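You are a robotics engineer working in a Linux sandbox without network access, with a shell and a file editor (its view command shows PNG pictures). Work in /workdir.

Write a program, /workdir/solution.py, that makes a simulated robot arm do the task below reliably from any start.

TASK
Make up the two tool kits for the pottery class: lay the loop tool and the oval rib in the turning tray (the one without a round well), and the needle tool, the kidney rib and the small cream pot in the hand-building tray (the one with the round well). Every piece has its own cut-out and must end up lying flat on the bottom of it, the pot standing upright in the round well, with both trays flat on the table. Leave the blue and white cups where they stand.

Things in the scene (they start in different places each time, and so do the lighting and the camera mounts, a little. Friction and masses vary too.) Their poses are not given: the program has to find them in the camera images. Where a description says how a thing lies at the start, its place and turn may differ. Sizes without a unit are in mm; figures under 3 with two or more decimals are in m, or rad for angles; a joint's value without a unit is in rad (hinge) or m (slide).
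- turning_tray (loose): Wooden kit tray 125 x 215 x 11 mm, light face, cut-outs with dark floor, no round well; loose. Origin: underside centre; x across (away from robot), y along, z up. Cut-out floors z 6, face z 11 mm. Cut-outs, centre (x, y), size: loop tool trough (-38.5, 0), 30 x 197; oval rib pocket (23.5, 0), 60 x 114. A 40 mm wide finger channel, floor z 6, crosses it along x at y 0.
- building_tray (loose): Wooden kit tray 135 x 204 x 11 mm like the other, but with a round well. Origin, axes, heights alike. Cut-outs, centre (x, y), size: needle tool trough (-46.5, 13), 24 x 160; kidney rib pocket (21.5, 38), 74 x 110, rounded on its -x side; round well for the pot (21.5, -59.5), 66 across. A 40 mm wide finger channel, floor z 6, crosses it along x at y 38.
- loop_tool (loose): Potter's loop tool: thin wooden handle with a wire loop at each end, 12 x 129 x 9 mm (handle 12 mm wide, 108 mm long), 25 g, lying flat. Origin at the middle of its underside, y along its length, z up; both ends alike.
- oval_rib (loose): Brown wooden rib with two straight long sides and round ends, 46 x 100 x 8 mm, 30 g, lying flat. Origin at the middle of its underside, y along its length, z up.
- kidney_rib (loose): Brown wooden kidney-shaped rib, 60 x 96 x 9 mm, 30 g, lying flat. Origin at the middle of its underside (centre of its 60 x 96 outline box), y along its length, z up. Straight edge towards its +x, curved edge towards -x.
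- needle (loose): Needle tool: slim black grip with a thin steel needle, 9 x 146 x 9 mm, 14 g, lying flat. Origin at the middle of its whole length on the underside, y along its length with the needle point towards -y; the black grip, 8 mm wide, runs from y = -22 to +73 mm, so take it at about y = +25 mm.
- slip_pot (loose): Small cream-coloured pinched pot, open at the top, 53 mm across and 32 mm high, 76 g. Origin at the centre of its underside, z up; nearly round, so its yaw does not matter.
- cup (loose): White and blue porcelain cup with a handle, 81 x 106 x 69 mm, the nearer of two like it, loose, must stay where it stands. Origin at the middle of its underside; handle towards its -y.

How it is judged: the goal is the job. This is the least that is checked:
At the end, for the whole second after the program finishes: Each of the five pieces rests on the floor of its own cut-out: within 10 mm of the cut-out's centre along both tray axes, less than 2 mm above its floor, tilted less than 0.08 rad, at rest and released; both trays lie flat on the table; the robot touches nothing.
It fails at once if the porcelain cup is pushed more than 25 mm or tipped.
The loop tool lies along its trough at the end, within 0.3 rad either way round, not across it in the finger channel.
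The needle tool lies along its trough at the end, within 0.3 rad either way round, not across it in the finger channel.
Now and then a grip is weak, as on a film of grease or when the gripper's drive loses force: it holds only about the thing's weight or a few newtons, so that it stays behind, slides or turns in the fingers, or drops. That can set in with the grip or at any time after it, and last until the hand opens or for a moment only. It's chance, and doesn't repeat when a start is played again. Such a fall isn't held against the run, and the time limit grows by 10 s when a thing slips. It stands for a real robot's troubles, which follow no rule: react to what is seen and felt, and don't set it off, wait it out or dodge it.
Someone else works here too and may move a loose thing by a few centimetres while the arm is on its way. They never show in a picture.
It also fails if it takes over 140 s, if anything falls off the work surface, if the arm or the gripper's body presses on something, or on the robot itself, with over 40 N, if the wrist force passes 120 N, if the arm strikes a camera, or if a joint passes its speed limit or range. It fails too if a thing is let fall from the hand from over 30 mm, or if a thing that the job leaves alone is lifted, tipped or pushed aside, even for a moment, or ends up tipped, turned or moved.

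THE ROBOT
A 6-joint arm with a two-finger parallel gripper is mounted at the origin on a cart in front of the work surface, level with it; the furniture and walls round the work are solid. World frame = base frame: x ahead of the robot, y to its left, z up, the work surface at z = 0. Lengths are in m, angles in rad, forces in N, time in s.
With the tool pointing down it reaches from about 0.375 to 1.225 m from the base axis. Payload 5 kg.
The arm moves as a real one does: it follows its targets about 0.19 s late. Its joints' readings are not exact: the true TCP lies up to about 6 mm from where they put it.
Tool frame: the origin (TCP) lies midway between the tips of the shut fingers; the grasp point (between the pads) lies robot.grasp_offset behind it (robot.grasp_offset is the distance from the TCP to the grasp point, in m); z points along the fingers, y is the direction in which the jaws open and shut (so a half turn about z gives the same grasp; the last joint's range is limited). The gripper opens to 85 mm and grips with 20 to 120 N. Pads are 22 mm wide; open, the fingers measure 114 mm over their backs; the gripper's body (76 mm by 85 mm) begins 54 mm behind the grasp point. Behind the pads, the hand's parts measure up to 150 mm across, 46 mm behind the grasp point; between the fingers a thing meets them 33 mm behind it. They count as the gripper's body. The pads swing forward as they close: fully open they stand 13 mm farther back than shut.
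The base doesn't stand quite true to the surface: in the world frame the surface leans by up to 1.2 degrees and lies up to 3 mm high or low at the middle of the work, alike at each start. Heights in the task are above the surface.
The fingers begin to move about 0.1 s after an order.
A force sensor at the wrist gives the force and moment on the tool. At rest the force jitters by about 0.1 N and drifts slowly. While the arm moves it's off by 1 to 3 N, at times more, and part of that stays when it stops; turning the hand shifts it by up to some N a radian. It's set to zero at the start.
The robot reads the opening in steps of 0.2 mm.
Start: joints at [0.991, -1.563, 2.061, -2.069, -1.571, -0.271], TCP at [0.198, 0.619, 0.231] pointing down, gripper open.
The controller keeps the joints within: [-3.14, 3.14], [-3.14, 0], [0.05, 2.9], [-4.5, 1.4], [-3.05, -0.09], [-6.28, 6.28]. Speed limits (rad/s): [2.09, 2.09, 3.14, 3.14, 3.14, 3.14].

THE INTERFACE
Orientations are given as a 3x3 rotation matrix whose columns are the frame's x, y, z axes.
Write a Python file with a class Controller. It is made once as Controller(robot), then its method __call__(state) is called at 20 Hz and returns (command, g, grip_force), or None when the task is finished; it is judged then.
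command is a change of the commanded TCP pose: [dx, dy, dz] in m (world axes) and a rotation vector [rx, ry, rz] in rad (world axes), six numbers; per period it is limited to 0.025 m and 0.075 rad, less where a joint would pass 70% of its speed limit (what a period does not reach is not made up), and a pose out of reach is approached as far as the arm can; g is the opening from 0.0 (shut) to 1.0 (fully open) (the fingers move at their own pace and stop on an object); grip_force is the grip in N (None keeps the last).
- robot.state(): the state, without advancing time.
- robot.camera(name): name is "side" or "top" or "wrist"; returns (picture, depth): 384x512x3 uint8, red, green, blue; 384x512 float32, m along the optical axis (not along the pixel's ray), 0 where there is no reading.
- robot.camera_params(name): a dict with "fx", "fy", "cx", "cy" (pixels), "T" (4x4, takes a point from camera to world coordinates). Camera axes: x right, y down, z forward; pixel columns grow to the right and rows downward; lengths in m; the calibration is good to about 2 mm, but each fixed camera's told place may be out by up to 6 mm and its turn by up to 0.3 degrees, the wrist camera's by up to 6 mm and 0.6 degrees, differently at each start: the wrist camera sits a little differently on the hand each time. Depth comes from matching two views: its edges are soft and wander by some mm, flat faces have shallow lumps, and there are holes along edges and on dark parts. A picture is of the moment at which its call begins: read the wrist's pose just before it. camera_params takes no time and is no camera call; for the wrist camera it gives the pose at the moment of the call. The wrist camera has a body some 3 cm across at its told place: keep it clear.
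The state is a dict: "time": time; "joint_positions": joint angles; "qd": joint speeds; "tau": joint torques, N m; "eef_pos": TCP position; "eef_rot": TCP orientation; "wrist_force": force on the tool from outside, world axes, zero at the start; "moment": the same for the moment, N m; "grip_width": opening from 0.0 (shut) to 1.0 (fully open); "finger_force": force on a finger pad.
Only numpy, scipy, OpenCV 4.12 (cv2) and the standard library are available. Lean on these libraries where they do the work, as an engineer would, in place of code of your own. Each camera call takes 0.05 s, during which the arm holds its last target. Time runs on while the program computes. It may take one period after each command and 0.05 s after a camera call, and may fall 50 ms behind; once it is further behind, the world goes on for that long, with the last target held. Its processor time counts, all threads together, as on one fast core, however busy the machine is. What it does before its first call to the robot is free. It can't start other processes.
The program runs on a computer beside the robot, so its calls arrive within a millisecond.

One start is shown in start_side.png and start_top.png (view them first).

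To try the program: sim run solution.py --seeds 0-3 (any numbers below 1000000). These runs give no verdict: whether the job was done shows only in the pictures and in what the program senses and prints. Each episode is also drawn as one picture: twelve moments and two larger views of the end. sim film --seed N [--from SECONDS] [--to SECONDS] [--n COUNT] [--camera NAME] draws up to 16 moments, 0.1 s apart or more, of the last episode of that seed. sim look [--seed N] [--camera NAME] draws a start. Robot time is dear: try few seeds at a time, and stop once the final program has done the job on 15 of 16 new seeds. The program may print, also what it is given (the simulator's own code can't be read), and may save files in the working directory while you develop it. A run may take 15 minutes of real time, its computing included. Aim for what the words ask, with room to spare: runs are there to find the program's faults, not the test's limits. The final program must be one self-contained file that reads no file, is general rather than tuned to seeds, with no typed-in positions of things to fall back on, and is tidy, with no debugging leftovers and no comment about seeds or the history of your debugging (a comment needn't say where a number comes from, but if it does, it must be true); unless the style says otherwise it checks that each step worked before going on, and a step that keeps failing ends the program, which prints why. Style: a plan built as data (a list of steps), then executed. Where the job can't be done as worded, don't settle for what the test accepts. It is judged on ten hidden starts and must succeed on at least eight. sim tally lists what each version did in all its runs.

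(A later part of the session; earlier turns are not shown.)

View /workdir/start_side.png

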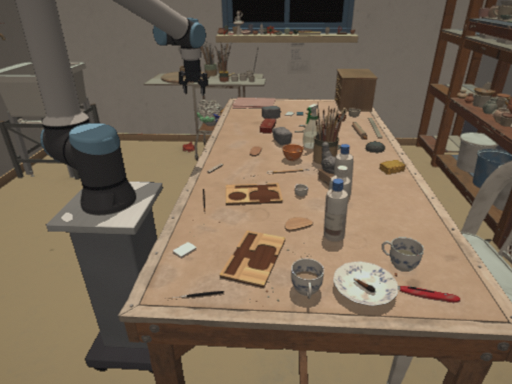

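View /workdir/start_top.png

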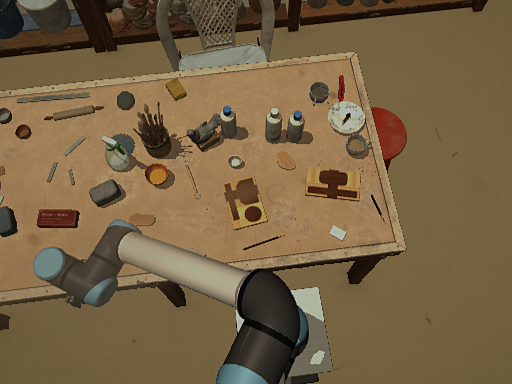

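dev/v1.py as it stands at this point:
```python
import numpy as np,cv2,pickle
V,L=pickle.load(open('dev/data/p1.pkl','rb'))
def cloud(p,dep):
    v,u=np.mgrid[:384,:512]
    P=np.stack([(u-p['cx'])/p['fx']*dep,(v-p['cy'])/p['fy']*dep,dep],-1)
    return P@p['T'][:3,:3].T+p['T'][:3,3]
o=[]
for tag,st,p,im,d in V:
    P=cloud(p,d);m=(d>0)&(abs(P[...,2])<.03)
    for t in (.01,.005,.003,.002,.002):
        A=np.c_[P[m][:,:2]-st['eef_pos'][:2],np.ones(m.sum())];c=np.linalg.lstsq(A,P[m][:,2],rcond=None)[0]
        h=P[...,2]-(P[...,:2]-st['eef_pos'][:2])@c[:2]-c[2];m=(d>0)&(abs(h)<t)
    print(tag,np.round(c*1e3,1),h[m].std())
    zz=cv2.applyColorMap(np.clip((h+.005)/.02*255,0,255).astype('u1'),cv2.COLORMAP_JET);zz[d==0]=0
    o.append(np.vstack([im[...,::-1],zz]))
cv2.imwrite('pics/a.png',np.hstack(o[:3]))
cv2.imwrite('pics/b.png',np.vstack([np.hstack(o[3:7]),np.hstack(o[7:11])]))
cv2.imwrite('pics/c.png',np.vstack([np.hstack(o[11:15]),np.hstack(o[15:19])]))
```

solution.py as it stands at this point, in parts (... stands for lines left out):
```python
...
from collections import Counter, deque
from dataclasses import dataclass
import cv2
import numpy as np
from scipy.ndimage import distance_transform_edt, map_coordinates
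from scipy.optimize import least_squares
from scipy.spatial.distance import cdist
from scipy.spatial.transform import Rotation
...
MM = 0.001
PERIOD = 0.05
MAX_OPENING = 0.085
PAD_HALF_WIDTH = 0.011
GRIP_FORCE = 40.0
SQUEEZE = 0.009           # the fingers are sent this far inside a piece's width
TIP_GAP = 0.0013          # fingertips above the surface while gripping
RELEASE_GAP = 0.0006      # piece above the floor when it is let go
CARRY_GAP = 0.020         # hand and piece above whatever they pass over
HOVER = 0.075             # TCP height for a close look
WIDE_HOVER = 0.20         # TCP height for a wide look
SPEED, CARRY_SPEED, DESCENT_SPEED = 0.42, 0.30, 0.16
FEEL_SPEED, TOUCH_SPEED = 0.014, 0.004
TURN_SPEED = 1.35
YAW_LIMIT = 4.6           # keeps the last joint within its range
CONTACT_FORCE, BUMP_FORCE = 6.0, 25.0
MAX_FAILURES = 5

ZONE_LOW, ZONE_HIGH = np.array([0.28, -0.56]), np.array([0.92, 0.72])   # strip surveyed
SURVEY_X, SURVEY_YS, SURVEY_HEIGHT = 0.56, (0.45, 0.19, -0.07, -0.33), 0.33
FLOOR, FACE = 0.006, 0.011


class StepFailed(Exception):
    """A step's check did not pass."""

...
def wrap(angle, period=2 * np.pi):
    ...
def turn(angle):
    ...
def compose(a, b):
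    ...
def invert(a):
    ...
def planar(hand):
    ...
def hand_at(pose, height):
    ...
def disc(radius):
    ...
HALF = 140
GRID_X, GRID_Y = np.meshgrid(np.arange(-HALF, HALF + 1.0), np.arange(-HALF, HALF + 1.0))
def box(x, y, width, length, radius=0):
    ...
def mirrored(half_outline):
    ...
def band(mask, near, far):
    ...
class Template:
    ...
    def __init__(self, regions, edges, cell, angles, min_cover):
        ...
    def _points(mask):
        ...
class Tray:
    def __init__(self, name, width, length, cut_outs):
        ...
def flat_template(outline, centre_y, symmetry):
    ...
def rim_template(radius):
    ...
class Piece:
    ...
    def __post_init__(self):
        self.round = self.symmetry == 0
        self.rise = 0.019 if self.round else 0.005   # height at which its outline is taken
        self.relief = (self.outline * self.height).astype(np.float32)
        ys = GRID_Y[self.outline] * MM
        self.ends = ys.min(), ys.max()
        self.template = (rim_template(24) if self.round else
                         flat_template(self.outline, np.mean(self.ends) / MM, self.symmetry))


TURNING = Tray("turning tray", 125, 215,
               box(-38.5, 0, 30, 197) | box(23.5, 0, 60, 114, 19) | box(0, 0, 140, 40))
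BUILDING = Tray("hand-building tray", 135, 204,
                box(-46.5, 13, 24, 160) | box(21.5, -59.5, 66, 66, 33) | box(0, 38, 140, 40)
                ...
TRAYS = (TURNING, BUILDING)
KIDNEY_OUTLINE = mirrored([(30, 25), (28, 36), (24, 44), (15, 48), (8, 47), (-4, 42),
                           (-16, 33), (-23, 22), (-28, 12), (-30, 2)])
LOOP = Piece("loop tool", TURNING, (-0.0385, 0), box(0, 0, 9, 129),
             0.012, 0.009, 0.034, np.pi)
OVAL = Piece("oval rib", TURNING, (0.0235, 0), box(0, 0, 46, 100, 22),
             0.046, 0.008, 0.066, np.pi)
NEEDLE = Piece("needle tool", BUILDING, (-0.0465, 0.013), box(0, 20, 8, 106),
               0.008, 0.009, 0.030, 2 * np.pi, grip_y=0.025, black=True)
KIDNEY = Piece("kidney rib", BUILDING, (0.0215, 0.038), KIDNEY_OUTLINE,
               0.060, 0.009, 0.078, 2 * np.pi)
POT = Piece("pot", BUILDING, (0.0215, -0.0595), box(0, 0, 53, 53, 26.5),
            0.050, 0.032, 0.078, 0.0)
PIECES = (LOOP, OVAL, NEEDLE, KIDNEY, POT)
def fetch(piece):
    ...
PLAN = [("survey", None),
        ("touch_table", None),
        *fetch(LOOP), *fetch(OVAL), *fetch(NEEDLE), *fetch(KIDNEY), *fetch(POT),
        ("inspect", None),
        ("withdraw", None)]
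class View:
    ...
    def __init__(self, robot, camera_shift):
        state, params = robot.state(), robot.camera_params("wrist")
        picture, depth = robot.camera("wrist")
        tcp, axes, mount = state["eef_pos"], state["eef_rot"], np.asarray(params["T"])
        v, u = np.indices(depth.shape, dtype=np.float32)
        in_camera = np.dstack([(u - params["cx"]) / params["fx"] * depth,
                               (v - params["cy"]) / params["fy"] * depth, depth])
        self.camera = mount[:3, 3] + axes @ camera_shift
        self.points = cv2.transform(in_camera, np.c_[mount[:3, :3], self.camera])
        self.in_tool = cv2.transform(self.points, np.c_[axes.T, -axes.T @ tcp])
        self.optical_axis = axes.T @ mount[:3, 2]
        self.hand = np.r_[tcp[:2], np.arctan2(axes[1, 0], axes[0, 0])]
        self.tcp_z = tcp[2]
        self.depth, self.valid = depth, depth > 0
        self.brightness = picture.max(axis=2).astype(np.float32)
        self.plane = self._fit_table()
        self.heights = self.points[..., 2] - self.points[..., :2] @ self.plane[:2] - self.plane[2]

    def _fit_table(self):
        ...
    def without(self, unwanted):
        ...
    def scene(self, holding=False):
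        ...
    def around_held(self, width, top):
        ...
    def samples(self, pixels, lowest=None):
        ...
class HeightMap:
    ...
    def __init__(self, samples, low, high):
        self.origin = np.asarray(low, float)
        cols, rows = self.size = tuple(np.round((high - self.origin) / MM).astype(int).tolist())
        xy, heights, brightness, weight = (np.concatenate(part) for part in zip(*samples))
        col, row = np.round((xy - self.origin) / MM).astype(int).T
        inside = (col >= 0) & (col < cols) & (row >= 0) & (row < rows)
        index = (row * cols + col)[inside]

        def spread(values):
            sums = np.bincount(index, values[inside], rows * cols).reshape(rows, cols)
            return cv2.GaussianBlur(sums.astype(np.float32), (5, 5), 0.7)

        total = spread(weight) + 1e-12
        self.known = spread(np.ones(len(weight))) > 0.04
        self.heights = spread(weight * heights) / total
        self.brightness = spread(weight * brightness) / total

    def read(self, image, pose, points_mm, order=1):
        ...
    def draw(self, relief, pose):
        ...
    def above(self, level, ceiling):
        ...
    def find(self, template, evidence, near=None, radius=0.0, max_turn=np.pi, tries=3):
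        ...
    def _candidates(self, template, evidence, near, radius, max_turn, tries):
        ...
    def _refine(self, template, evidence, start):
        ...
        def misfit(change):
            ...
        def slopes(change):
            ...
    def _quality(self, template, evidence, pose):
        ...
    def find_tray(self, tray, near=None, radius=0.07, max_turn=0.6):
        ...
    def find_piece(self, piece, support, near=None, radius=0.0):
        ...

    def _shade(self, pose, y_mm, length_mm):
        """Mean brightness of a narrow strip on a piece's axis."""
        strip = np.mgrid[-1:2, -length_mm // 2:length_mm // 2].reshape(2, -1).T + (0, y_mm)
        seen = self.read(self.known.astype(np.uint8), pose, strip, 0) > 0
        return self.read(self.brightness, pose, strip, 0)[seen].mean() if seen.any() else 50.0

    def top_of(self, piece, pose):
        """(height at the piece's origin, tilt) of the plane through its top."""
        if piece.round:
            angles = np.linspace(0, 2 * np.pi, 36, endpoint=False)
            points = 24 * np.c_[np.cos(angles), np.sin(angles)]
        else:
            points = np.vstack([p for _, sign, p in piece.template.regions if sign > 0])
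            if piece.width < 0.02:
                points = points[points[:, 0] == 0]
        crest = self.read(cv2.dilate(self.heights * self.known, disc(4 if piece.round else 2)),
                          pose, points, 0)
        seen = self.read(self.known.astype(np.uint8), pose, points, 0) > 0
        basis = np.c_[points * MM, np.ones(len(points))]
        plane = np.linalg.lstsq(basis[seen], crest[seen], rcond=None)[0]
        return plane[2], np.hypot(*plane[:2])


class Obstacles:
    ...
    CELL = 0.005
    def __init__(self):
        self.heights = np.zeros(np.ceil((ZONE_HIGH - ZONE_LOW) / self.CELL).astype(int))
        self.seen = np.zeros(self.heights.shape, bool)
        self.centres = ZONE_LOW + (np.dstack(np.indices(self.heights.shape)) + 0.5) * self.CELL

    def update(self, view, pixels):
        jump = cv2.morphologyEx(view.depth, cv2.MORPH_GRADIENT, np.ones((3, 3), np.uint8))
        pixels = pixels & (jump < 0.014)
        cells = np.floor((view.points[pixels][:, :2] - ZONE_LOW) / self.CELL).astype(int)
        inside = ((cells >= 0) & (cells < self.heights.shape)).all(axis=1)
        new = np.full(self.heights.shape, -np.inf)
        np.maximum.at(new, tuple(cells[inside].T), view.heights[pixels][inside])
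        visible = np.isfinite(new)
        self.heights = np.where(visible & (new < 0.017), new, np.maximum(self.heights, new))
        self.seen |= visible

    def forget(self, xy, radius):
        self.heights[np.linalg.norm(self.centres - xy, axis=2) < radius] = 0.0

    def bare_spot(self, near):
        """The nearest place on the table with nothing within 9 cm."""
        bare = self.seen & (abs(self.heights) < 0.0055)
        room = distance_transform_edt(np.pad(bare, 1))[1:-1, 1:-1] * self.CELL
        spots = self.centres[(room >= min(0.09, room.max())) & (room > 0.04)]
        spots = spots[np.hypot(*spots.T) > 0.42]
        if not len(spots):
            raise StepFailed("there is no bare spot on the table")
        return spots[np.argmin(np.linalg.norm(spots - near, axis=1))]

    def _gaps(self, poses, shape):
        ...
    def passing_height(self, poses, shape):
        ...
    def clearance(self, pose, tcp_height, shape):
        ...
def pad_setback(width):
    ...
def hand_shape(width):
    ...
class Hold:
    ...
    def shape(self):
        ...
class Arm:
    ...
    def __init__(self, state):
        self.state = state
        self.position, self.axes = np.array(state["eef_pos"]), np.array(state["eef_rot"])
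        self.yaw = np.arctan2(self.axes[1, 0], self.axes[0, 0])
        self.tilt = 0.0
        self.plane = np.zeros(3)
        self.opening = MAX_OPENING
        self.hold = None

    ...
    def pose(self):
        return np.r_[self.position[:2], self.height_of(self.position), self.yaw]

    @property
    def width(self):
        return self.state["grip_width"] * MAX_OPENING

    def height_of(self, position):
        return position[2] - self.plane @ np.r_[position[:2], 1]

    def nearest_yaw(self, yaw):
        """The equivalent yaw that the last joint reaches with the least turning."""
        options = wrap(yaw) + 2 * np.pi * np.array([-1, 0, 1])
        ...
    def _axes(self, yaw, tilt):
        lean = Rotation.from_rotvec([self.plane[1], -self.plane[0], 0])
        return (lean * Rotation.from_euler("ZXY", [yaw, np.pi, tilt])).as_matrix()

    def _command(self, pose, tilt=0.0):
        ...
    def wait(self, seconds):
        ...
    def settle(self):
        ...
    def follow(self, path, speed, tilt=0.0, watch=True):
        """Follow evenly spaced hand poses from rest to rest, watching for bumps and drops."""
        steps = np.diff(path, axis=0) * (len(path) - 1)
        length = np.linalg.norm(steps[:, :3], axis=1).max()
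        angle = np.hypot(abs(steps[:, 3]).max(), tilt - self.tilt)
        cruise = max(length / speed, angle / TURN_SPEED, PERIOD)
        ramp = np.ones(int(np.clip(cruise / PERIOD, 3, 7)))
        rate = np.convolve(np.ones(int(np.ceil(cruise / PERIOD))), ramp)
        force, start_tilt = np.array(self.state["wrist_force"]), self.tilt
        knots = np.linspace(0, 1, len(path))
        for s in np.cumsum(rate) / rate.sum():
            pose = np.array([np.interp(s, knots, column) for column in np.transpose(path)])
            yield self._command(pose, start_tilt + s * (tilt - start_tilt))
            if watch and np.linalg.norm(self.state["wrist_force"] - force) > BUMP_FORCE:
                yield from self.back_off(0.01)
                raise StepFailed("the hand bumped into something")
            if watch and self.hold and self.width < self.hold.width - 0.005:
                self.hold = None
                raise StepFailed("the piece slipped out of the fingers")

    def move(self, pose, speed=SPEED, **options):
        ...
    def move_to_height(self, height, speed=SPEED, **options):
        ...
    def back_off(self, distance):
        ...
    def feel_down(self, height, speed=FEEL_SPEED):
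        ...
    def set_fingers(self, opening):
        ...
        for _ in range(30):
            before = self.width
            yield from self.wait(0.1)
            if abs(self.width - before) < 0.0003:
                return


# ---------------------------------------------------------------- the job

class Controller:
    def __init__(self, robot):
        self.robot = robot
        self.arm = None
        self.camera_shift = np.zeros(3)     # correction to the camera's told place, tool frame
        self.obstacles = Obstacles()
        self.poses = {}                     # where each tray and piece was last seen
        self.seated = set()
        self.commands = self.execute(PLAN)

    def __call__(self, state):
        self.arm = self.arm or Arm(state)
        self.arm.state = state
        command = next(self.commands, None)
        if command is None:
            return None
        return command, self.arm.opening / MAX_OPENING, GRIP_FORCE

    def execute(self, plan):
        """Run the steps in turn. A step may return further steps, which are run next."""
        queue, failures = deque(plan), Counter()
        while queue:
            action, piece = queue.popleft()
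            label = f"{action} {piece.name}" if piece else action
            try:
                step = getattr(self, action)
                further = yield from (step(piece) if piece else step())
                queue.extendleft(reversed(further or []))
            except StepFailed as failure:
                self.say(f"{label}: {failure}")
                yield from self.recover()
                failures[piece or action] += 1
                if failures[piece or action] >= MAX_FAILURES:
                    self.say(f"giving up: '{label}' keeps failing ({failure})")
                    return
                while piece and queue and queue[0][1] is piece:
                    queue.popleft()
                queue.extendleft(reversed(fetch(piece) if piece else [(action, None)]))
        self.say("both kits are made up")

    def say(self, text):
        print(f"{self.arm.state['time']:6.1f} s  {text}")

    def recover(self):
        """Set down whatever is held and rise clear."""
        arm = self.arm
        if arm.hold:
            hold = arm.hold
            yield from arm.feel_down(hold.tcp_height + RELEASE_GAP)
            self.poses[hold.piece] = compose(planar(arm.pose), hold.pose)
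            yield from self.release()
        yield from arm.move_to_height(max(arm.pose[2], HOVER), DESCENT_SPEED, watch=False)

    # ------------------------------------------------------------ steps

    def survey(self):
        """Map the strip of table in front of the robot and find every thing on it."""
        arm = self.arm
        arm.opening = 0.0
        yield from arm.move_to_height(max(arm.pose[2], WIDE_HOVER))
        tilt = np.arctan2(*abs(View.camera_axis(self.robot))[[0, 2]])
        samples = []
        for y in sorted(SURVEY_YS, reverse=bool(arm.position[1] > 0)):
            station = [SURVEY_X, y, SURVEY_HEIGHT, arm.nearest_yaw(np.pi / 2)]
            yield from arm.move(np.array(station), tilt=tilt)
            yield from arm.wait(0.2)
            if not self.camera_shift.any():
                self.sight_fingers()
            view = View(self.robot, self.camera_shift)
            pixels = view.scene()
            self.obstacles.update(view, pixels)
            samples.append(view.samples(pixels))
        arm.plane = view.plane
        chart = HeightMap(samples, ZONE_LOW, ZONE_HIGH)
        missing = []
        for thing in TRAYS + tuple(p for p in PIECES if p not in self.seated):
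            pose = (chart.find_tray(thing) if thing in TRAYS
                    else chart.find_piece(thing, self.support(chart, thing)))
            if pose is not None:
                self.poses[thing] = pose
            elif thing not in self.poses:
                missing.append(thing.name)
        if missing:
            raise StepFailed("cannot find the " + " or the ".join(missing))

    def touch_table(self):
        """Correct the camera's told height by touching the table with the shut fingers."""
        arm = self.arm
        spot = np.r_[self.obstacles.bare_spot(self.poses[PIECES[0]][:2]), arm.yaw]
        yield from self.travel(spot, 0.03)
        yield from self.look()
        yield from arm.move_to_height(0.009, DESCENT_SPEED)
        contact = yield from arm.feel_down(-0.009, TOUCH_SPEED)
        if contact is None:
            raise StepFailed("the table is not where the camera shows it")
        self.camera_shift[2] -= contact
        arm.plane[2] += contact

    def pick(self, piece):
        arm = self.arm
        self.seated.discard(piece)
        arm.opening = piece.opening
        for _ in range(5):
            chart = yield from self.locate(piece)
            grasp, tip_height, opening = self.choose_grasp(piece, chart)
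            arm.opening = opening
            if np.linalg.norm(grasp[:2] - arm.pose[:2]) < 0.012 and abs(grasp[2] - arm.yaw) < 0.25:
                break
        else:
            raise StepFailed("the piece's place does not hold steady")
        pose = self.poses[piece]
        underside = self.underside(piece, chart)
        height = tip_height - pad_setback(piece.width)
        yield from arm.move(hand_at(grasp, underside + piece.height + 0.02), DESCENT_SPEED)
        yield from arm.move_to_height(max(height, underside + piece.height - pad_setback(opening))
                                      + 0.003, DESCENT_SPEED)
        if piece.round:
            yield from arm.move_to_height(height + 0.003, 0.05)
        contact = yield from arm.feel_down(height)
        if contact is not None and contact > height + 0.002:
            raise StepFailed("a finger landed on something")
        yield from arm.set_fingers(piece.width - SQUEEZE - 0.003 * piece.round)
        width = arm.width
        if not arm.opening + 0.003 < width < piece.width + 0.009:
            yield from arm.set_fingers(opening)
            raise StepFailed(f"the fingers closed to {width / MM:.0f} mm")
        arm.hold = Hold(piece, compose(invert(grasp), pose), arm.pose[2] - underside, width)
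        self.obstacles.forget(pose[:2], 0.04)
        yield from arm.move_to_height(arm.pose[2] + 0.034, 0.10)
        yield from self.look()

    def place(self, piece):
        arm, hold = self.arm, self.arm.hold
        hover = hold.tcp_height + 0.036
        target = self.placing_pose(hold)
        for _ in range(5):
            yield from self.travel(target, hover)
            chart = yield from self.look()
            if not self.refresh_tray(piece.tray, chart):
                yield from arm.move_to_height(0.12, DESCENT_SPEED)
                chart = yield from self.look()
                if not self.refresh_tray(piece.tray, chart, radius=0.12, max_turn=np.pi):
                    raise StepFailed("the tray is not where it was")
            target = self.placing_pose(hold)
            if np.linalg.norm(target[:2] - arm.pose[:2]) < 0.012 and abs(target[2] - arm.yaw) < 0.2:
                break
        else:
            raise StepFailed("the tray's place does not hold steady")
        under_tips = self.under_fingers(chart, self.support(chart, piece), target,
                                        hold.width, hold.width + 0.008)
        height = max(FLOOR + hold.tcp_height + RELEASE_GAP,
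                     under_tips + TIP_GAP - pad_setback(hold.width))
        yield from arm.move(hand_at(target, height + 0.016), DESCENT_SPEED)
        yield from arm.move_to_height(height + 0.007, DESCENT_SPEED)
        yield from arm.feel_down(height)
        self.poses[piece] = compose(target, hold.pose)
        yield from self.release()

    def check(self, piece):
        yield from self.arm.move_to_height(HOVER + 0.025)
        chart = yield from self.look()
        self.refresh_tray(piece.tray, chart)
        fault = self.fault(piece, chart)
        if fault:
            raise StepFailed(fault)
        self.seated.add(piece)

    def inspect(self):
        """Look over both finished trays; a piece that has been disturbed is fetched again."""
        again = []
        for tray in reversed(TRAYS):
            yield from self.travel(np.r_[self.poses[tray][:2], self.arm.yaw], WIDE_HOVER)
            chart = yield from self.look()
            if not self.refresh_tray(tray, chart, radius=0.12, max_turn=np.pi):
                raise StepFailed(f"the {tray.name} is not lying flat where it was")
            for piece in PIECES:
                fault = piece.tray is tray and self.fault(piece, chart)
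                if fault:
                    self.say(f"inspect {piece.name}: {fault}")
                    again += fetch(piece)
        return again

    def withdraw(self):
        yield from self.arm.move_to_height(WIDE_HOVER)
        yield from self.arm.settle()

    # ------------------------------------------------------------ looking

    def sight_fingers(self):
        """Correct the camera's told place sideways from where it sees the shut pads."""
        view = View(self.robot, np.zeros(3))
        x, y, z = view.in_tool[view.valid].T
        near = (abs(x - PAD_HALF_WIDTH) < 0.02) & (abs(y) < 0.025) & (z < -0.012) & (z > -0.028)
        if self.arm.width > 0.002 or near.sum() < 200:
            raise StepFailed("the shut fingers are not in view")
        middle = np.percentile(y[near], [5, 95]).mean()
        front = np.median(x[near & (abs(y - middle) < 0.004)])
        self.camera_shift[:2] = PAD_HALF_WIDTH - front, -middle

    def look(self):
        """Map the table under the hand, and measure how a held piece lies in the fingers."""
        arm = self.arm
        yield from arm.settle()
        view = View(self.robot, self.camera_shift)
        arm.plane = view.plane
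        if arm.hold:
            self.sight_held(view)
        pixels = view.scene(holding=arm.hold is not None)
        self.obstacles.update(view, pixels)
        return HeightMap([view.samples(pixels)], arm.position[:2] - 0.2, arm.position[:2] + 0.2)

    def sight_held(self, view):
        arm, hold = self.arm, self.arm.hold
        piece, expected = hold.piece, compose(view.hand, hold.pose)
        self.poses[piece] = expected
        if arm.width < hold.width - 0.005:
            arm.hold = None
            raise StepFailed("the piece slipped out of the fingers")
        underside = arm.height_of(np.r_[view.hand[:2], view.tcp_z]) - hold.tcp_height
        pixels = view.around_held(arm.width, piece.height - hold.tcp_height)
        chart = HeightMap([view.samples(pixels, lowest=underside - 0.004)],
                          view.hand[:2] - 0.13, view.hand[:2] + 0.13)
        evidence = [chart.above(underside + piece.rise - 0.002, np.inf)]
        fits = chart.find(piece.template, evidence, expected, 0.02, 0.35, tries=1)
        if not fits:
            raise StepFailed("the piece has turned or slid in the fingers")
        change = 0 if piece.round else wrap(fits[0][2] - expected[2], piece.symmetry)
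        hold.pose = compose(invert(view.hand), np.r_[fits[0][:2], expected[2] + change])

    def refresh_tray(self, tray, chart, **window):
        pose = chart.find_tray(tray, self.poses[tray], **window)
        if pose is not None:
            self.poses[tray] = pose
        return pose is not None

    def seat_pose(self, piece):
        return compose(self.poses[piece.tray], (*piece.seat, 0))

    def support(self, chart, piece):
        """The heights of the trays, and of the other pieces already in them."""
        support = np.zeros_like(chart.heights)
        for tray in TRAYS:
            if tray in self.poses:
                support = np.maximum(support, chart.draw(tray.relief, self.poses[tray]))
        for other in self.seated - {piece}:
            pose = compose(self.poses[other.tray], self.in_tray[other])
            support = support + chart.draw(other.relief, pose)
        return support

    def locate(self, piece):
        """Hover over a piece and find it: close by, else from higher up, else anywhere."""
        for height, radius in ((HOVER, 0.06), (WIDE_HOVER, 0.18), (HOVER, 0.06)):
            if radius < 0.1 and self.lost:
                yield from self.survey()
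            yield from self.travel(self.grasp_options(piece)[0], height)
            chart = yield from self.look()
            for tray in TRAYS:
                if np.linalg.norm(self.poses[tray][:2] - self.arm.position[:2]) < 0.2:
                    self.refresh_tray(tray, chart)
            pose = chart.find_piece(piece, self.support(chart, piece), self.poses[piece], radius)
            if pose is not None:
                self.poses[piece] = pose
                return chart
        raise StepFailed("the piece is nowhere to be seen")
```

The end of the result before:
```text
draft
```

```bash
cd /workdir; cat > dev/edit1.py <<'E'
s=open('solution.py').read()
def rep(a,b):
    global s
    assert s.count(a)==1,(s.count(a),a)
    s=s.replace(a,b)
rep('''        self.optical_axis = axes.T @ mount[:3, 2]
''','')
a=s.index('    def bare_spot');b=s.index('    def _gaps');s=s[:a]+s[b:]
rep('''        self.seen = np.zeros(self.heights.shape, bool)
''','')
rep('''        visible = np.isfinite(new)
        self.heights = np.where(visible & (new < 0.017), new, np.maximum(self.heights, new))
        self.seen |= visible
''','''        self.heights = np.where(abs(new) < 0.017, new, np.maximum(self.heights, new))
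''')
rep('''    def top_of(self, piece, pose):
        """(height at the piece's origin, tilt) of the plane through its top."""
''','''    def bare_spot(self, near, room):
        """The nearest place within reach that has only bare table for room around it."""
        bare = (self.known & (abs(self.heights) < 0.002)).astype(np.uint8)
        distance = cv2.distanceTransform(np.pad(bare, 1), cv2.DIST_L2, 3)[1:-1, 1:-1] * MM
        spots = self.origin + np.argwhere(distance >= room)[:, ::-1] * MM
        spots = spots[np.hypot(*spots.T) > MIN_REACH]
        if not len(spots):
            raise StepFailed("there is no bare spot on the table")
        return spots[np.argmin(np.linalg.norm(spots - near, axis=1))]

    def rest_of(self, piece, pose):
        """(height of its underside, tilt) of a piece, from the plane through its top."""
''')
rep('''        return plane[2], np.hypot(*plane[:2])''','''        return plane[2] - piece.crest, np.hypot(*plane[:2])''')
rep('''        self.relief = (self.outline * self.height)''','''        self.crest = 0.028 if self.round else self.height   # a thin rim shows lower than it is
        self.relief = (self.outline * self.height)''')
rep('''YAW_LIMIT =''','''MIN_REACH = 0.40
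YAW_LIMIT =''')
rep('''        self.plane = np.zeros(3)
''','''        self.plane = np.zeros(3)    # the table: z = plane @ (x, y, 1)
        self.lean = np.zeros(2)     # its slope as last seen from close by
''')
rep("[self.plane[1], -self.plane[0], 0]","[self.lean[1], -self.lean[0], 0]")
rep('''    def height_of(self''','''    @property
    def dropped(self):
        return self.hold is not None and self.width < self.hold.width - 0.005

    def refer_to(self, view):
        """Measure heights from the table as the view shows it under the hand."""
        self.lean = view.plane[:2]
        self.plane[2] += (view.plane - self.plane) @ np.r_[view.hand[:2], 1]

    def height_of(self''')
rep('''            if watch and self.hold and self.width < self.hold.width - 0.005:
                self.hold = None
''','''            if watch and self.dropped:
''')
s=s[:s.index('# ---------------------------------------------------------------- the job')]
s+='''# ---------------------------------------------------------------- the job

class Controller:
    def __init__(self, robot):
        self.robot = robot
        self.arm = None
        self.camera_shift = np.zeros(3)     # correction to the camera's told place, tool frame
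        self.obstacles = Obstacles()
        self.overview = None
        self.poses = {}                     # where each tray and piece was last seen
        self.seated = {}                    # finished pieces, with their poses in their trays
        self.commands = self.execute(PLAN)

    def __call__(self, state):
        self.arm = self.arm or Arm(state)
        self.arm.state = state
        command = next(self.commands, None)
        if command is None:
            return None
        return command, self.arm.opening / MAX_OPENING, GRIP_FORCE

    def execute(self, plan):
        """Run the steps in turn. A step may return further steps, which are run next."""
        queue, failures = deque(plan), Counter()
        while queue:
            action, piece = queue.popleft()
            if piece in self.seated:
                continue
            label = f"{action} {piece.name}" if piece else action
            try:
                step = getattr(self, action)
                further = yield from (step(piece) if piece else step())
                queue.extendleft(reversed(further or []))
            except StepFailed as failure:
                self.say(f"{label}: {failure}")
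                yield from self.recover()
                failures[piece or action] += 1
                if failures[piece or action] >= MAX_FAILURES:
                    self.say(f"giving up: '{label}' keeps failing ({failure})")
                    return
                while piece and queue[0][1] is piece:
                    queue.popleft()
                queue.extendleft(reversed(fetch(piece) if piece else [(action, None)]))
        self.say("both kits are made up")

    def say(self, text):
        print(f"{self.arm.state['time']:6.1f} s  {text}")

    def recover(self):
        """Set down whatever is still held, and rise clear."""
        arm, hold = self.arm, self.arm.hold
        if hold:
            self.poses[hold.piece] = compose(planar(arm.pose), hold.pose)
            if arm.dropped:
                arm.hold = None
            else:
                clear = self.obstacles.passing_height([planar(arm.pose)], hold.shape())
                yield from arm.move_to_height(min(clear, arm.pose[2]), DESCENT_SPEED, watch=False)
                yield from arm.feel_down(hold.tcp_height + RELEASE_GAP)
                yield from self.release()
        yield from arm.move_to_height(max(arm.pose[2], HOVER), DESCENT_SPEED, watch=False)

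    # ------------------------------------------------------------ steps

    def survey(self):
        """Map the strip of table in front of the robot and find every thing on it."""
        arm = self.arm
        arm.opening = 0.0
        if arm.pose[2] < WIDE_HOVER:
            yield from arm.move_to_height(SURVEY_HEIGHT)
        optical_axis = np.asarray(self.robot.camera_params("wrist")["T"])[:3, 2]
        tilt = np.arccos(optical_axis @ arm.state["eef_rot"][:, 2])
        samples, table = [], []
        for y in sorted(SURVEY_YS, reverse=bool(arm.position[1] > 0)):
            station = np.array([SURVEY_X, y, SURVEY_HEIGHT, arm.nearest_yaw(np.pi / 2)])
            yield from arm.move(station, tilt=tilt)
            yield from arm.wait(0.2)
            if not self.camera_shift.any():
                self.sight_fingers()
            view = View(self.robot, self.camera_shift)
            pixels = view.scene()
            self.obstacles.update(view, pixels)
            samples.append(view.samples(pixels))
            table += [(x, y, 1, view.plane @ (x, y, 1)) for x in (SURVEY_X - 0.1, SURVEY_X + 0.1)]
        table = np.array(table)
        arm.plane = np.linalg.lstsq(table[:, :3], table[:, 3], rcond=None)[0]
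        chart = self.overview = HeightMap(samples, ZONE_LOW, ZONE_HIGH)
        for thing in TRAYS + tuple(p for p in PIECES if p not in self.seated):
            pose = (chart.find_tray(thing) if thing in TRAYS
                    else chart.find_piece(thing, self.support(chart, thing)))
            if pose is not None:
                self.poses[thing] = pose
            elif thing not in self.poses:
                raise StepFailed(f"cannot find the {thing.name}")

    def touch_table(self):
        """Correct the camera's told height by touching the table with the shut fingers."""
        arm = self.arm
        spot = self.overview.bare_spot(self.poses[PIECES[0]][:2], 0.045)
        yield from self.travel(np.r_[spot, arm.yaw], HOVER)
        chart = yield from self.look()
        spot = chart.bare_spot(spot, 0.02)
        yield from self.travel(np.r_[spot, arm.yaw], HOVER)
        yield from arm.move_to_height(0.009, DESCENT_SPEED)
        contact = yield from arm.feel_down(-0.009, TOUCH_SPEED)
        if contact is None:
            raise StepFailed("the table is not where the camera shows it")
        self.camera_shift[2] -= contact
        arm.plane[2] += contact

    def pick(self, piece):
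        arm = self.arm
        chart = yield from self.hover_over(piece)
        if not self.fault(piece, chart):
            return
        pose = self.poses[piece]
        underside = chart.rest_of(piece, pose)[0]
        if underside < 0.003:
            underside = 0.0
        grasp, tips, arm.opening = self.choose_grip(piece, chart, underside)
        height = tips - pad_setback(piece.width)
        yield from arm.move(hand_at(grasp, underside + piece.height + 0.02), DESCENT_SPEED)
        tips_over_top = underside + piece.height - pad_setback(arm.opening) + 0.003
        yield from arm.move_to_height(max(tips_over_top, height), DESCENT_SPEED)
        contact = yield from arm.feel_down(height)
        if contact is not None and contact > height + 0.002:
            raise StepFailed("a finger landed on something")
        opening, closing = arm.opening, max(piece.width - SQUEEZE, 0)
        yield from arm.set_fingers(closing)
        if not closing + 0.003 < arm.width < piece.width + 0.009:
            width = arm.width
            yield from arm.set_fingers(opening)
            raise StepFailed(f"the fingers closed to {width / MM:.0f} mm")
        arm.hold = Hold(piece, compose(invert(grasp), pose), arm.pose[2] - underside, arm.width)
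        self.obstacles.forget(pose[:2], 0.04)
        yield from arm.move_to_height(arm.pose[2] + LIFT, 0.10)
        yield from self.look()

    def place(self, piece):
        arm, hold = self.arm, self.arm.hold
        target = self.best_set_down(piece, hold.pose, arm.yaw)[1]
        for _ in range(5):
            yield from self.travel(target, hold.tcp_height + LIFT)
            chart = yield from self.look()
            if not self.refresh_tray(piece.tray, chart):
                yield from arm.move_to_height(WIDE_HOVER, DESCENT_SPEED)
                chart = yield from self.look()
                if not self.refresh_tray(piece.tray, chart, radius=0.15, max_turn=np.pi):
                    raise StepFailed("the tray is not where it was")
                target = self.best_set_down(piece, hold.pose, arm.yaw)[1]
                continue
            target = self.best_set_down(piece, hold.pose, arm.yaw)[1]
            if self.is_over(target):
                break
        else:
            raise StepFailed("the tray's place does not hold steady")
        under_tips = chart.under_fingers(self.support(chart, piece), target,
                                         hold.width, hold.width + RELEASE_PLAY)
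        height = max(FLOOR + hold.tcp_height + RELEASE_GAP,
                     under_tips + TIP_GAP - pad_setback(hold.width))
        yield from arm.move(hand_at(target, height + 0.016), DESCENT_SPEED)
        yield from arm.move_to_height(height + 0.007, DESCENT_SPEED)
        yield from arm.feel_down(height)
        self.poses[piece] = compose(target, hold.pose)
        yield from self.release()

    def check(self, piece):
        yield from self.arm.move_to_height(HOVER + 0.025, CARRY_SPEED)
        chart = yield from self.look()
        self.sight(piece, chart, 0.06)
        fault = self.fault(piece, chart)
        if fault:
            raise StepFailed(fault)

    def inspect(self):
        """Look over both finished trays; a piece that has been disturbed is fetched again."""
        again = []
        for tray in reversed(TRAYS):
            x, y, yaw = self.poses[tray]
            across = self.arm.yaw + wrap(yaw - self.arm.yaw, np.pi)
            yield from self.travel(np.array([x, y, across]), WIDE_HOVER)
            chart = yield from self.look()
            if not self.refresh_tray(tray, chart, radius=0.15, max_turn=np.pi):
                raise StepFailed(f"the {tray.name} is not lying flat where it was")
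            for piece in PIECES:
                if piece.tray is tray:
                    self.poses[piece] = self.seat_pose(piece)
                    self.sight(piece, chart, 0.06)
                    fault = self.fault(piece, chart)
                    if fault:
                        self.say(f"inspect {piece.name}: {fault}")
                        again += fetch(piece)
        return again

    def withdraw(self):
        yield from self.arm.move_to_height(WIDE_HOVER)
        yield from self.arm.settle()

    # ------------------------------------------------------------ looking

    def sight_fingers(self):
        """Correct the camera's told place sideways from where it sees the shut pads."""
        view = View(self.robot, np.zeros(3))
        x, y, z = view.in_tool[view.valid].T
        near = (abs(x - PAD_HALF_WIDTH) < 0.02) & (abs(y) < 0.025) & (z < -0.012) & (z > -0.028)
        if self.arm.width > 0.002 or near.sum() < 200:
            raise StepFailed("the shut fingers are not in view")
        middle = np.percentile(y[near], [5, 95]).mean()
        front = np.median(x[near & (abs(y - middle) < 0.004)])
        self.camera_shift[:2] = PAD_HALF_WIDTH - front, -middle

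    def look(self):
        """Map the table under the hand, and measure how a held piece lies in the fingers."""
        arm = self.arm
        yield from arm.settle()
        view = View(self.robot, self.camera_shift)
        arm.refer_to(view)
        if arm.hold:
            self.sight_held(view)
        pixels = view.scene(holding=arm.hold is not None)
        self.obstacles.update(view, pixels)
        return HeightMap([view.samples(pixels)], view.hand[:2] - 0.2, view.hand[:2] + 0.2)

    def sight_held(self, view):
        arm, hold = self.arm, self.arm.hold
        if arm.dropped:
            raise StepFailed("the piece slipped out of the fingers")
        piece, expected = hold.piece, compose(view.hand, hold.pose)
        underside = arm.height_of(np.r_[view.hand[:2], view.tcp_z]) - hold.tcp_height
        pixels = view.around_held(arm.width, piece.height - hold.tcp_height)
        chart = HeightMap([view.samples(pixels, lowest=underside - 0.004)],
                          view.hand[:2] - 0.13, view.hand[:2] + 0.13)
        evidence = [chart.above(underside + piece.rise - 0.002, np.inf)]
        fits = chart.find(piece.template, evidence, expected, 0.02, 0.35, tries=1)
        if not fits:
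            raise StepFailed("the piece has turned or slid in the fingers")
        change = 0 if piece.round else wrap(fits[0][2] - expected[2], piece.symmetry)
        hold.pose = compose(invert(view.hand), np.r_[fits[0][:2], expected[2] + change])

    def refresh_tray(self, tray, chart, **window):
        pose = chart.find_tray(tray, self.poses[tray], **window)
        if pose is not None:
            self.poses[tray] = pose
        return pose is not None

    def sight(self, piece, chart, radius):
        """Look for a piece near its last place, on or beside the trays. True if it is seen."""
        for tray in TRAYS:
            near = np.linalg.norm(self.poses[tray][:2] - self.poses[piece][:2]) < 0.14 + radius
            if near and tray not in chart.found:
                chart.found[tray] = self.refresh_tray(tray, chart)
        pose = chart.find_piece(piece, self.support(chart, piece), self.poses[piece], radius)
        if pose is not None:
            self.poses[piece] = pose
        chart.found[piece] = pose is not None
        return chart.found[piece]

    def hover_over(self, piece):
        """Bring the hand over a piece, searching more widely if it has gone. Returns the map."""
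        arm = self.arm
        for _ in range(4):
            arm.opening = piece.opening
            yield from self.travel(self.best_grasp(piece), HOVER)
            chart = yield from self.look()
            if self.sight(piece, chart, 0.06):
                if self.is_over(self.best_grasp(piece)):
                    return chart
                continue
            yield from arm.move_to_height(WIDE_HOVER)
            chart = yield from self.look()
            if not self.sight(piece, chart, 0.18):
                yield from self.survey()
        raise StepFailed("the piece cannot be made out from close by")

    def support(self, chart, piece):
        """The heights of the trays, and of the other pieces already in them."""
        support = np.zeros_like(chart.heights)
        for tray in TRAYS:
            support = np.maximum(support, chart.draw(tray.relief, self.poses[tray]))
        for other, pose in self.seated.items():
            if other is not piece:
                support += chart.draw(other.relief, compose(self.poses[other.tray], pose))
        return support

    def seat_pose(self, piece):
        return compose(self.poses[piece.tray], (*piece.seat, 0))

    def fault(self, piece, chart):
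        """Why the piece is not properly in its cut-out; if it is, None, and it counts as seated."""
        self.seated.pop(piece, None)
        if not chart.found[piece]:
            return "it is not to be seen in its cut-out"
        pose = self.poses[piece]
        x, y, yaw = compose(invert(self.seat_pose(piece)), pose)
        if max(abs(x), abs(y)) > 0.007:
            return f"it lies ({x / MM:.0f}, {y / MM:.0f}) mm off the centre of its cut-out"
        if not piece.round and abs(wrap(yaw, np.pi)) > 0.2:
            return "it lies askew"
        underside, tilt = chart.rest_of(piece, pose)
        if underside > FLOOR + (0.003 if piece.round else 0.0018) or tilt > 0.04 + 0.06 * piece.round:
            return "it does not lie flat on the floor of its cut-out"
        self.seated[piece] = compose(invert(self.poses[piece.tray]), pose)
        return None

    # ------------------------------------------------------------ choosing and moving

    def crowding(self, hand, width):
        """A cost that grows as the hand, down at the table, comes near something tall."""
        return 200 * max(0.025 - self.obstacles.clearance(hand, 0.0, hand_shape(width)), 0)

    def best_set_down(self, piece, held_pose, from_yaw):
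        """(cost, hand pose) for laying a held piece in its cut-out with little turning."""
        seat = self.seat_pose(piece)
        if piece.round:     # the camera must face the middle of the tray
            turns = np.pi / 2 + held_pose[2] + np.array([-0.6, -0.3, 0, 0.3, 0.6, 0.9])
        else:
            turns = np.arange(0, 2 * np.pi - 0.1, piece.symmetry)
        hands = [compose(compose(seat, (0, 0, t)), invert(held_pose)) for t in turns]
        costs = [abs(wrap(h[2] - from_yaw)) + self.crowding(h, piece.width) for h in hands]
        hand = hands[np.argmin(costs)]
        return min(costs), np.r_[hand[:2], self.arm.nearest_yaw(hand[2])]

    def best_grasp(self, piece):
        """The hand pose for taking a piece, with room for the hand and little turning."""
        pose, arm = self.poses[piece], self.arm
        turns = (arm.yaw - pose[2] + np.arange(12) * np.pi / 6 if piece.round
                 else (-np.pi / 2, np.pi / 2))
        options = []
        for t in turns:
            grip = np.array([0, piece.grip_y, t])
            hand = compose(pose, grip)
            hand[2] = arm.nearest_yaw(hand[2])
            cost = (abs(hand[2] - arm.yaw) + self.crowding(hand, piece.opening)
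                    + 0.5 * self.best_set_down(piece, invert(grip), hand[2])[0])
            options.append((cost, hand))
        return min(options, key=lambda option: option[0])[1]

    def choose_grip(self, piece, chart, underside):
        """(hand pose, fingertip height, opening) at which the pads reach far down the piece."""
        support = self.support(chart, piece)
        own = cv2.dilate(chart.draw(piece.relief, self.poses[piece]), disc(7)) > 0
        others = chart.known & ~own & (chart.heights > support + 0.0055)
        surface = np.maximum(support, cv2.erode(chart.heights * others, disc(1)))
        centred, lowest = self.best_grasp(piece), underside + (0.008 if piece.round else 0.0)
        shifts = (0,) if piece.round else (0, -0.007, 0.007, -0.015, 0.015, -0.025, 0.025)
        options = []
        for shift in shifts[:3 if piece is KIDNEY else None]:
            for opening in (piece.opening, piece.width + 0.007):
                hand = compose(centred, (shift, 0, 0))
                floor = max(chart.under_fingers(surface, hand, piece.width, opening), lowest)
                cost = floor + 0.08 * abs(shift) + 0.001 * (opening < piece.opening)
                options.append((cost, hand, floor + TIP_GAP, opening))
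        _, hand, tips, opening = min(options, key=lambda option: option[0])
        if tips > underside + piece.height - 0.002:
            raise StepFailed("there is no room for the fingers beside the piece")
        return hand, tips, opening

    def is_over(self, hand):
        pose = self.arm.pose
        return np.linalg.norm(hand[:2] - pose[:2]) < 0.012 and abs(hand[2] - pose[3]) < 0.2

    def travel(self, goal, height):
        """Go to a height over goal by the route that passes lowest over what stands on the table."""
        arm = self.arm
        start, goal = planar(arm.pose), np.r_[goal[:2], arm.nearest_yaw(goal[2])]
        shape = arm.hold.shape() if arm.hold else hand_shape(max(arm.width, arm.opening))
        change = goal - start
        s = np.linspace(0, 1, 3 + int(np.hypot(*change[:2]) / 0.03 + abs(change[2]) / 0.25))
        sideways = np.array([-change[1], change[0]]) / (np.hypot(*change[:2]) + 1e-6)
        best = None
        for bulge, lag in ROUTES:
            detour = 0.15 * abs(bulge) + 0.01 * abs(lag)
            if best and best[0] <= max(height, arm.pose[2] * (not arm.hold)) + detour:
                break
            xy = start[:2] + np.outer(s, change[:2]) + np.outer(4 * s * (1 - s) * bulge, sideways)
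            if bulge and (np.hypot(*xy.T).min() < MIN_REACH or xy[:, 0].min() < ZONE_LOW[0] + 0.05):
                continue
            poses = np.c_[xy, start[2] + change[2] * (s - lag * s * (1 - s))]
            passing = self.obstacles.passing_height(poses, shape)
            if best is None or passing + detour < best[0]:
                best = passing + detour, passing, poses
        _, passing, poses = best
        speed = CARRY_SPEED if arm.hold else SPEED
        if arm.pose[2] < passing - 0.004:
            yield from arm.move_to_height(passing, speed)
        heights = np.linspace(arm.pose[2], max(height, passing), len(poses))
        if abs(change).max() > 0.0005 or abs(heights[-1] - heights[0]) > 0.0005:
            yield from arm.follow(np.c_[poses[:, :2], heights, poses[:, 2]], speed)
        if passing > height + 0.004:
            yield from arm.move_to_height(height, DESCENT_SPEED)

    def release(self):
        hold, self.arm.hold = self.arm.hold, None
        yield from self.arm.set_fingers(hold.width + RELEASE_PLAY)
'''
rep('''RELEASE_GAP = ''','''RELEASE_PLAY = 0.010      # the fingers open by this much to let go
LIFT = 0.036              # a piece's underside above the table while it is looked at
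RELEASE_GAP = ''')
rep('''MAX_FAILURES = 5
''','''MAX_FAILURES = 5
# Routes, the plainest first: (sideways bulge, how far the turning lags behind the travel).
ROUTES = [(0, 0), (0, 1), (0, -1), (0.07, 0), (-0.07, 0), (0.14, 0), (-0.14, 0)]
''')
rep('''        self.brightness = spread(weight * brightness) / total
''','''        self.brightness = spread(weight * brightness) / total
        self.found = {}     # for each thing looked for in this map, whether it was seen
''')
rep('''    def bare_spot(self''','''    def under_fingers(self, surface, hand, width, opening):
        """The highest point of surface under the fingertips as they move between two openings."""
        xs, ys = np.meshgrid(np.arange(-12, 13), np.arange(width / 2, opening / 2 + 0.009, MM) / MM)
        points = np.c_[xs.ravel(), ys.ravel()]
        return self.read(surface, hand, np.vstack([points, -points]), 0).max()

    def bare_spot(self''')
open('solution.py','w').write(s)
E
python3 dev/edit1.py; cat > dev/off1.py <<'E'
import sys,pickle,time,numpy as np,cv2
sys.path.insert(0,'/workdir');t=time.time()
import solution as S
print('import',time.time()-t)
np.set_printoptions(precision=4,suppress=True)
V,L=pickle.load(open('dev/data/p1.pkl','rb'))
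class R:
    def __init__(s,v): s.v=v
    def state(s): return s.v[1]
    def camera_params(s,n): return s.v[2]
    def camera(s,n): return s.v[3],s.v[4]
c=S.Controller(R(V[0]));sh=np.array([.0036,-.0023,0])
sm=[]
for v in V[:3]:
    t=time.time();w=S.View(R(v),sh);p=w.scene();c.obstacles.update(w,p);sm.append(w.samples(p));print(time.time()-t,w.plane)
t=time.time();ch=S.HeightMap(sm,S.ZONE_LOW,S.ZONE_HIGH);print('map',time.time()-t)
for th in S.TRAYS+S.PIECES:
    t=time.time();c.poses[th]=ch.find_tray(th) if th in S.TRAYS else ch.find_piece(th,c.support(ch,th));print(th.name,c.poses[th],time.time()-t)
z=cv2.applyColorMap(np.clip((ch.heights+.002)/.02*255,0,255).astype('u1'),cv2.COLORMAP_JET);z[~ch.known]=0
o=cv2.applyColorMap(np.clip(c.obstacles.heights/.2*255,0,255).astype('u1'),cv2.COLORMAP_JET)
cv2.imwrite('pics/a.png',np.vstack([z.transpose(1,0,2)[::-1,::-1],cv2.resize(o,(1280,640),interpolation=0)[::-1,::-1]]))
P=dict(needle=S.NEEDLE,kidney=S.KIDNEY,build=S.BUILDING,loop=S.LOOP,pot=S.POT,turn=S.TURNING,oval=S.OVAL)
for v in V[3:17]:
    th=P[v[0].split('_')[0]];t=time.time();w=S.View(R(v),sh);ch=S.HeightMap([w.samples(w.scene())],w.hand[:2]-.2,w.hand[:2]+.2);t1=time.time()
    if th in S.TRAYS: print(v[0],c.refresh_tray(th,ch),c.poses[th],t1-t,time.time()-t1)
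    else: print(v[0],c.sight(th,ch,.06),c.poses[th],np.array(ch.rest_of(th,c.poses[th])),ch.found.values(),time.time()-t1)
E
python3 dev/off1.py
```

```text
import 0.4476473331451416
0.06294584274291992 [-0.0112  0.007   0.0041]
0.03682088851928711 [-0.0111 -0.0008  0.0068]
0.03340268135070801 [-0.0151 -0.0055  0.0075]
map 0.07130646705627441
turning tray [0.4473 0.174  6.2468] 0.5287282466888428
hand-building tray [ 0.5715 -0.0805  1.432 ] 0.535264253616333
loop tool [0.626  0.1276 1.2924] 0.12653303146362305
oval rib [ 0.6798 -0.2423  1.0089] 0.1251842975616455
needle tool [ 0.5787 -0.3053  3.8012] 0.20614123344421387
kidney rib [ 0.675  -0.2476  1.0228] 0.2065894603729248
pot None 0.03647017478942871
needle True [ 0.5772 -0.3073  3.7882] [-0.0003  0.0118] dict_values([True]) 0.09197854995727539
needle_low True [ 0.5776 -0.3069  3.7967] [-0.0005  0.0117] dict_values([True]) 0.09118485450744629
kidney True [ 0.6761 -0.2514  1.0229] [0.0008 0.0027] dict_values([True, True]) 0.12693500518798828
kidney_low True [ 0.6759 -0.2505  1.0156] [0.0008 0.0003] dict_values([True, True]) 0.1233375072479248
build True [ 0.5709 -0.0837  1.4313] 0.02236032485961914 0.04435610771179199
build_low True [ 0.5702 -0.083   1.4294] 0.0213162899017334 0.0394437313079834
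loop True [0.6281 0.1235 1.293 ] [0.     0.0032] dict_values([True, True]) 0.10150504112243652
loop_low True [0.6274 0.1241 1.2886] [0.     0.0006] dict_values([False, True]) 0.10083246231079102
Traceback (most recent call last):
  File "/workdir/dev/off1.py", line 26, in <module>
    else: print(v[0],c.sight(th,ch,.06),c.poses[th],np.array(ch.rest_of(th,c.poses[th])),ch.found.values(),time.time()-t1)
                     ~~~~~~~^^^^^^^^^^^
  File "/workdir/solution.py", line 900, in sight
    near = np.linalg.norm(self.poses[tray][:2] - self.poses[piece][:2]) < 0.14 + radius
                                                 ~~~~~~~~~~~~~~~~~^^^^
TypeError: 'NoneType' object is not subscriptable
```

View /workdir/pics/a.png

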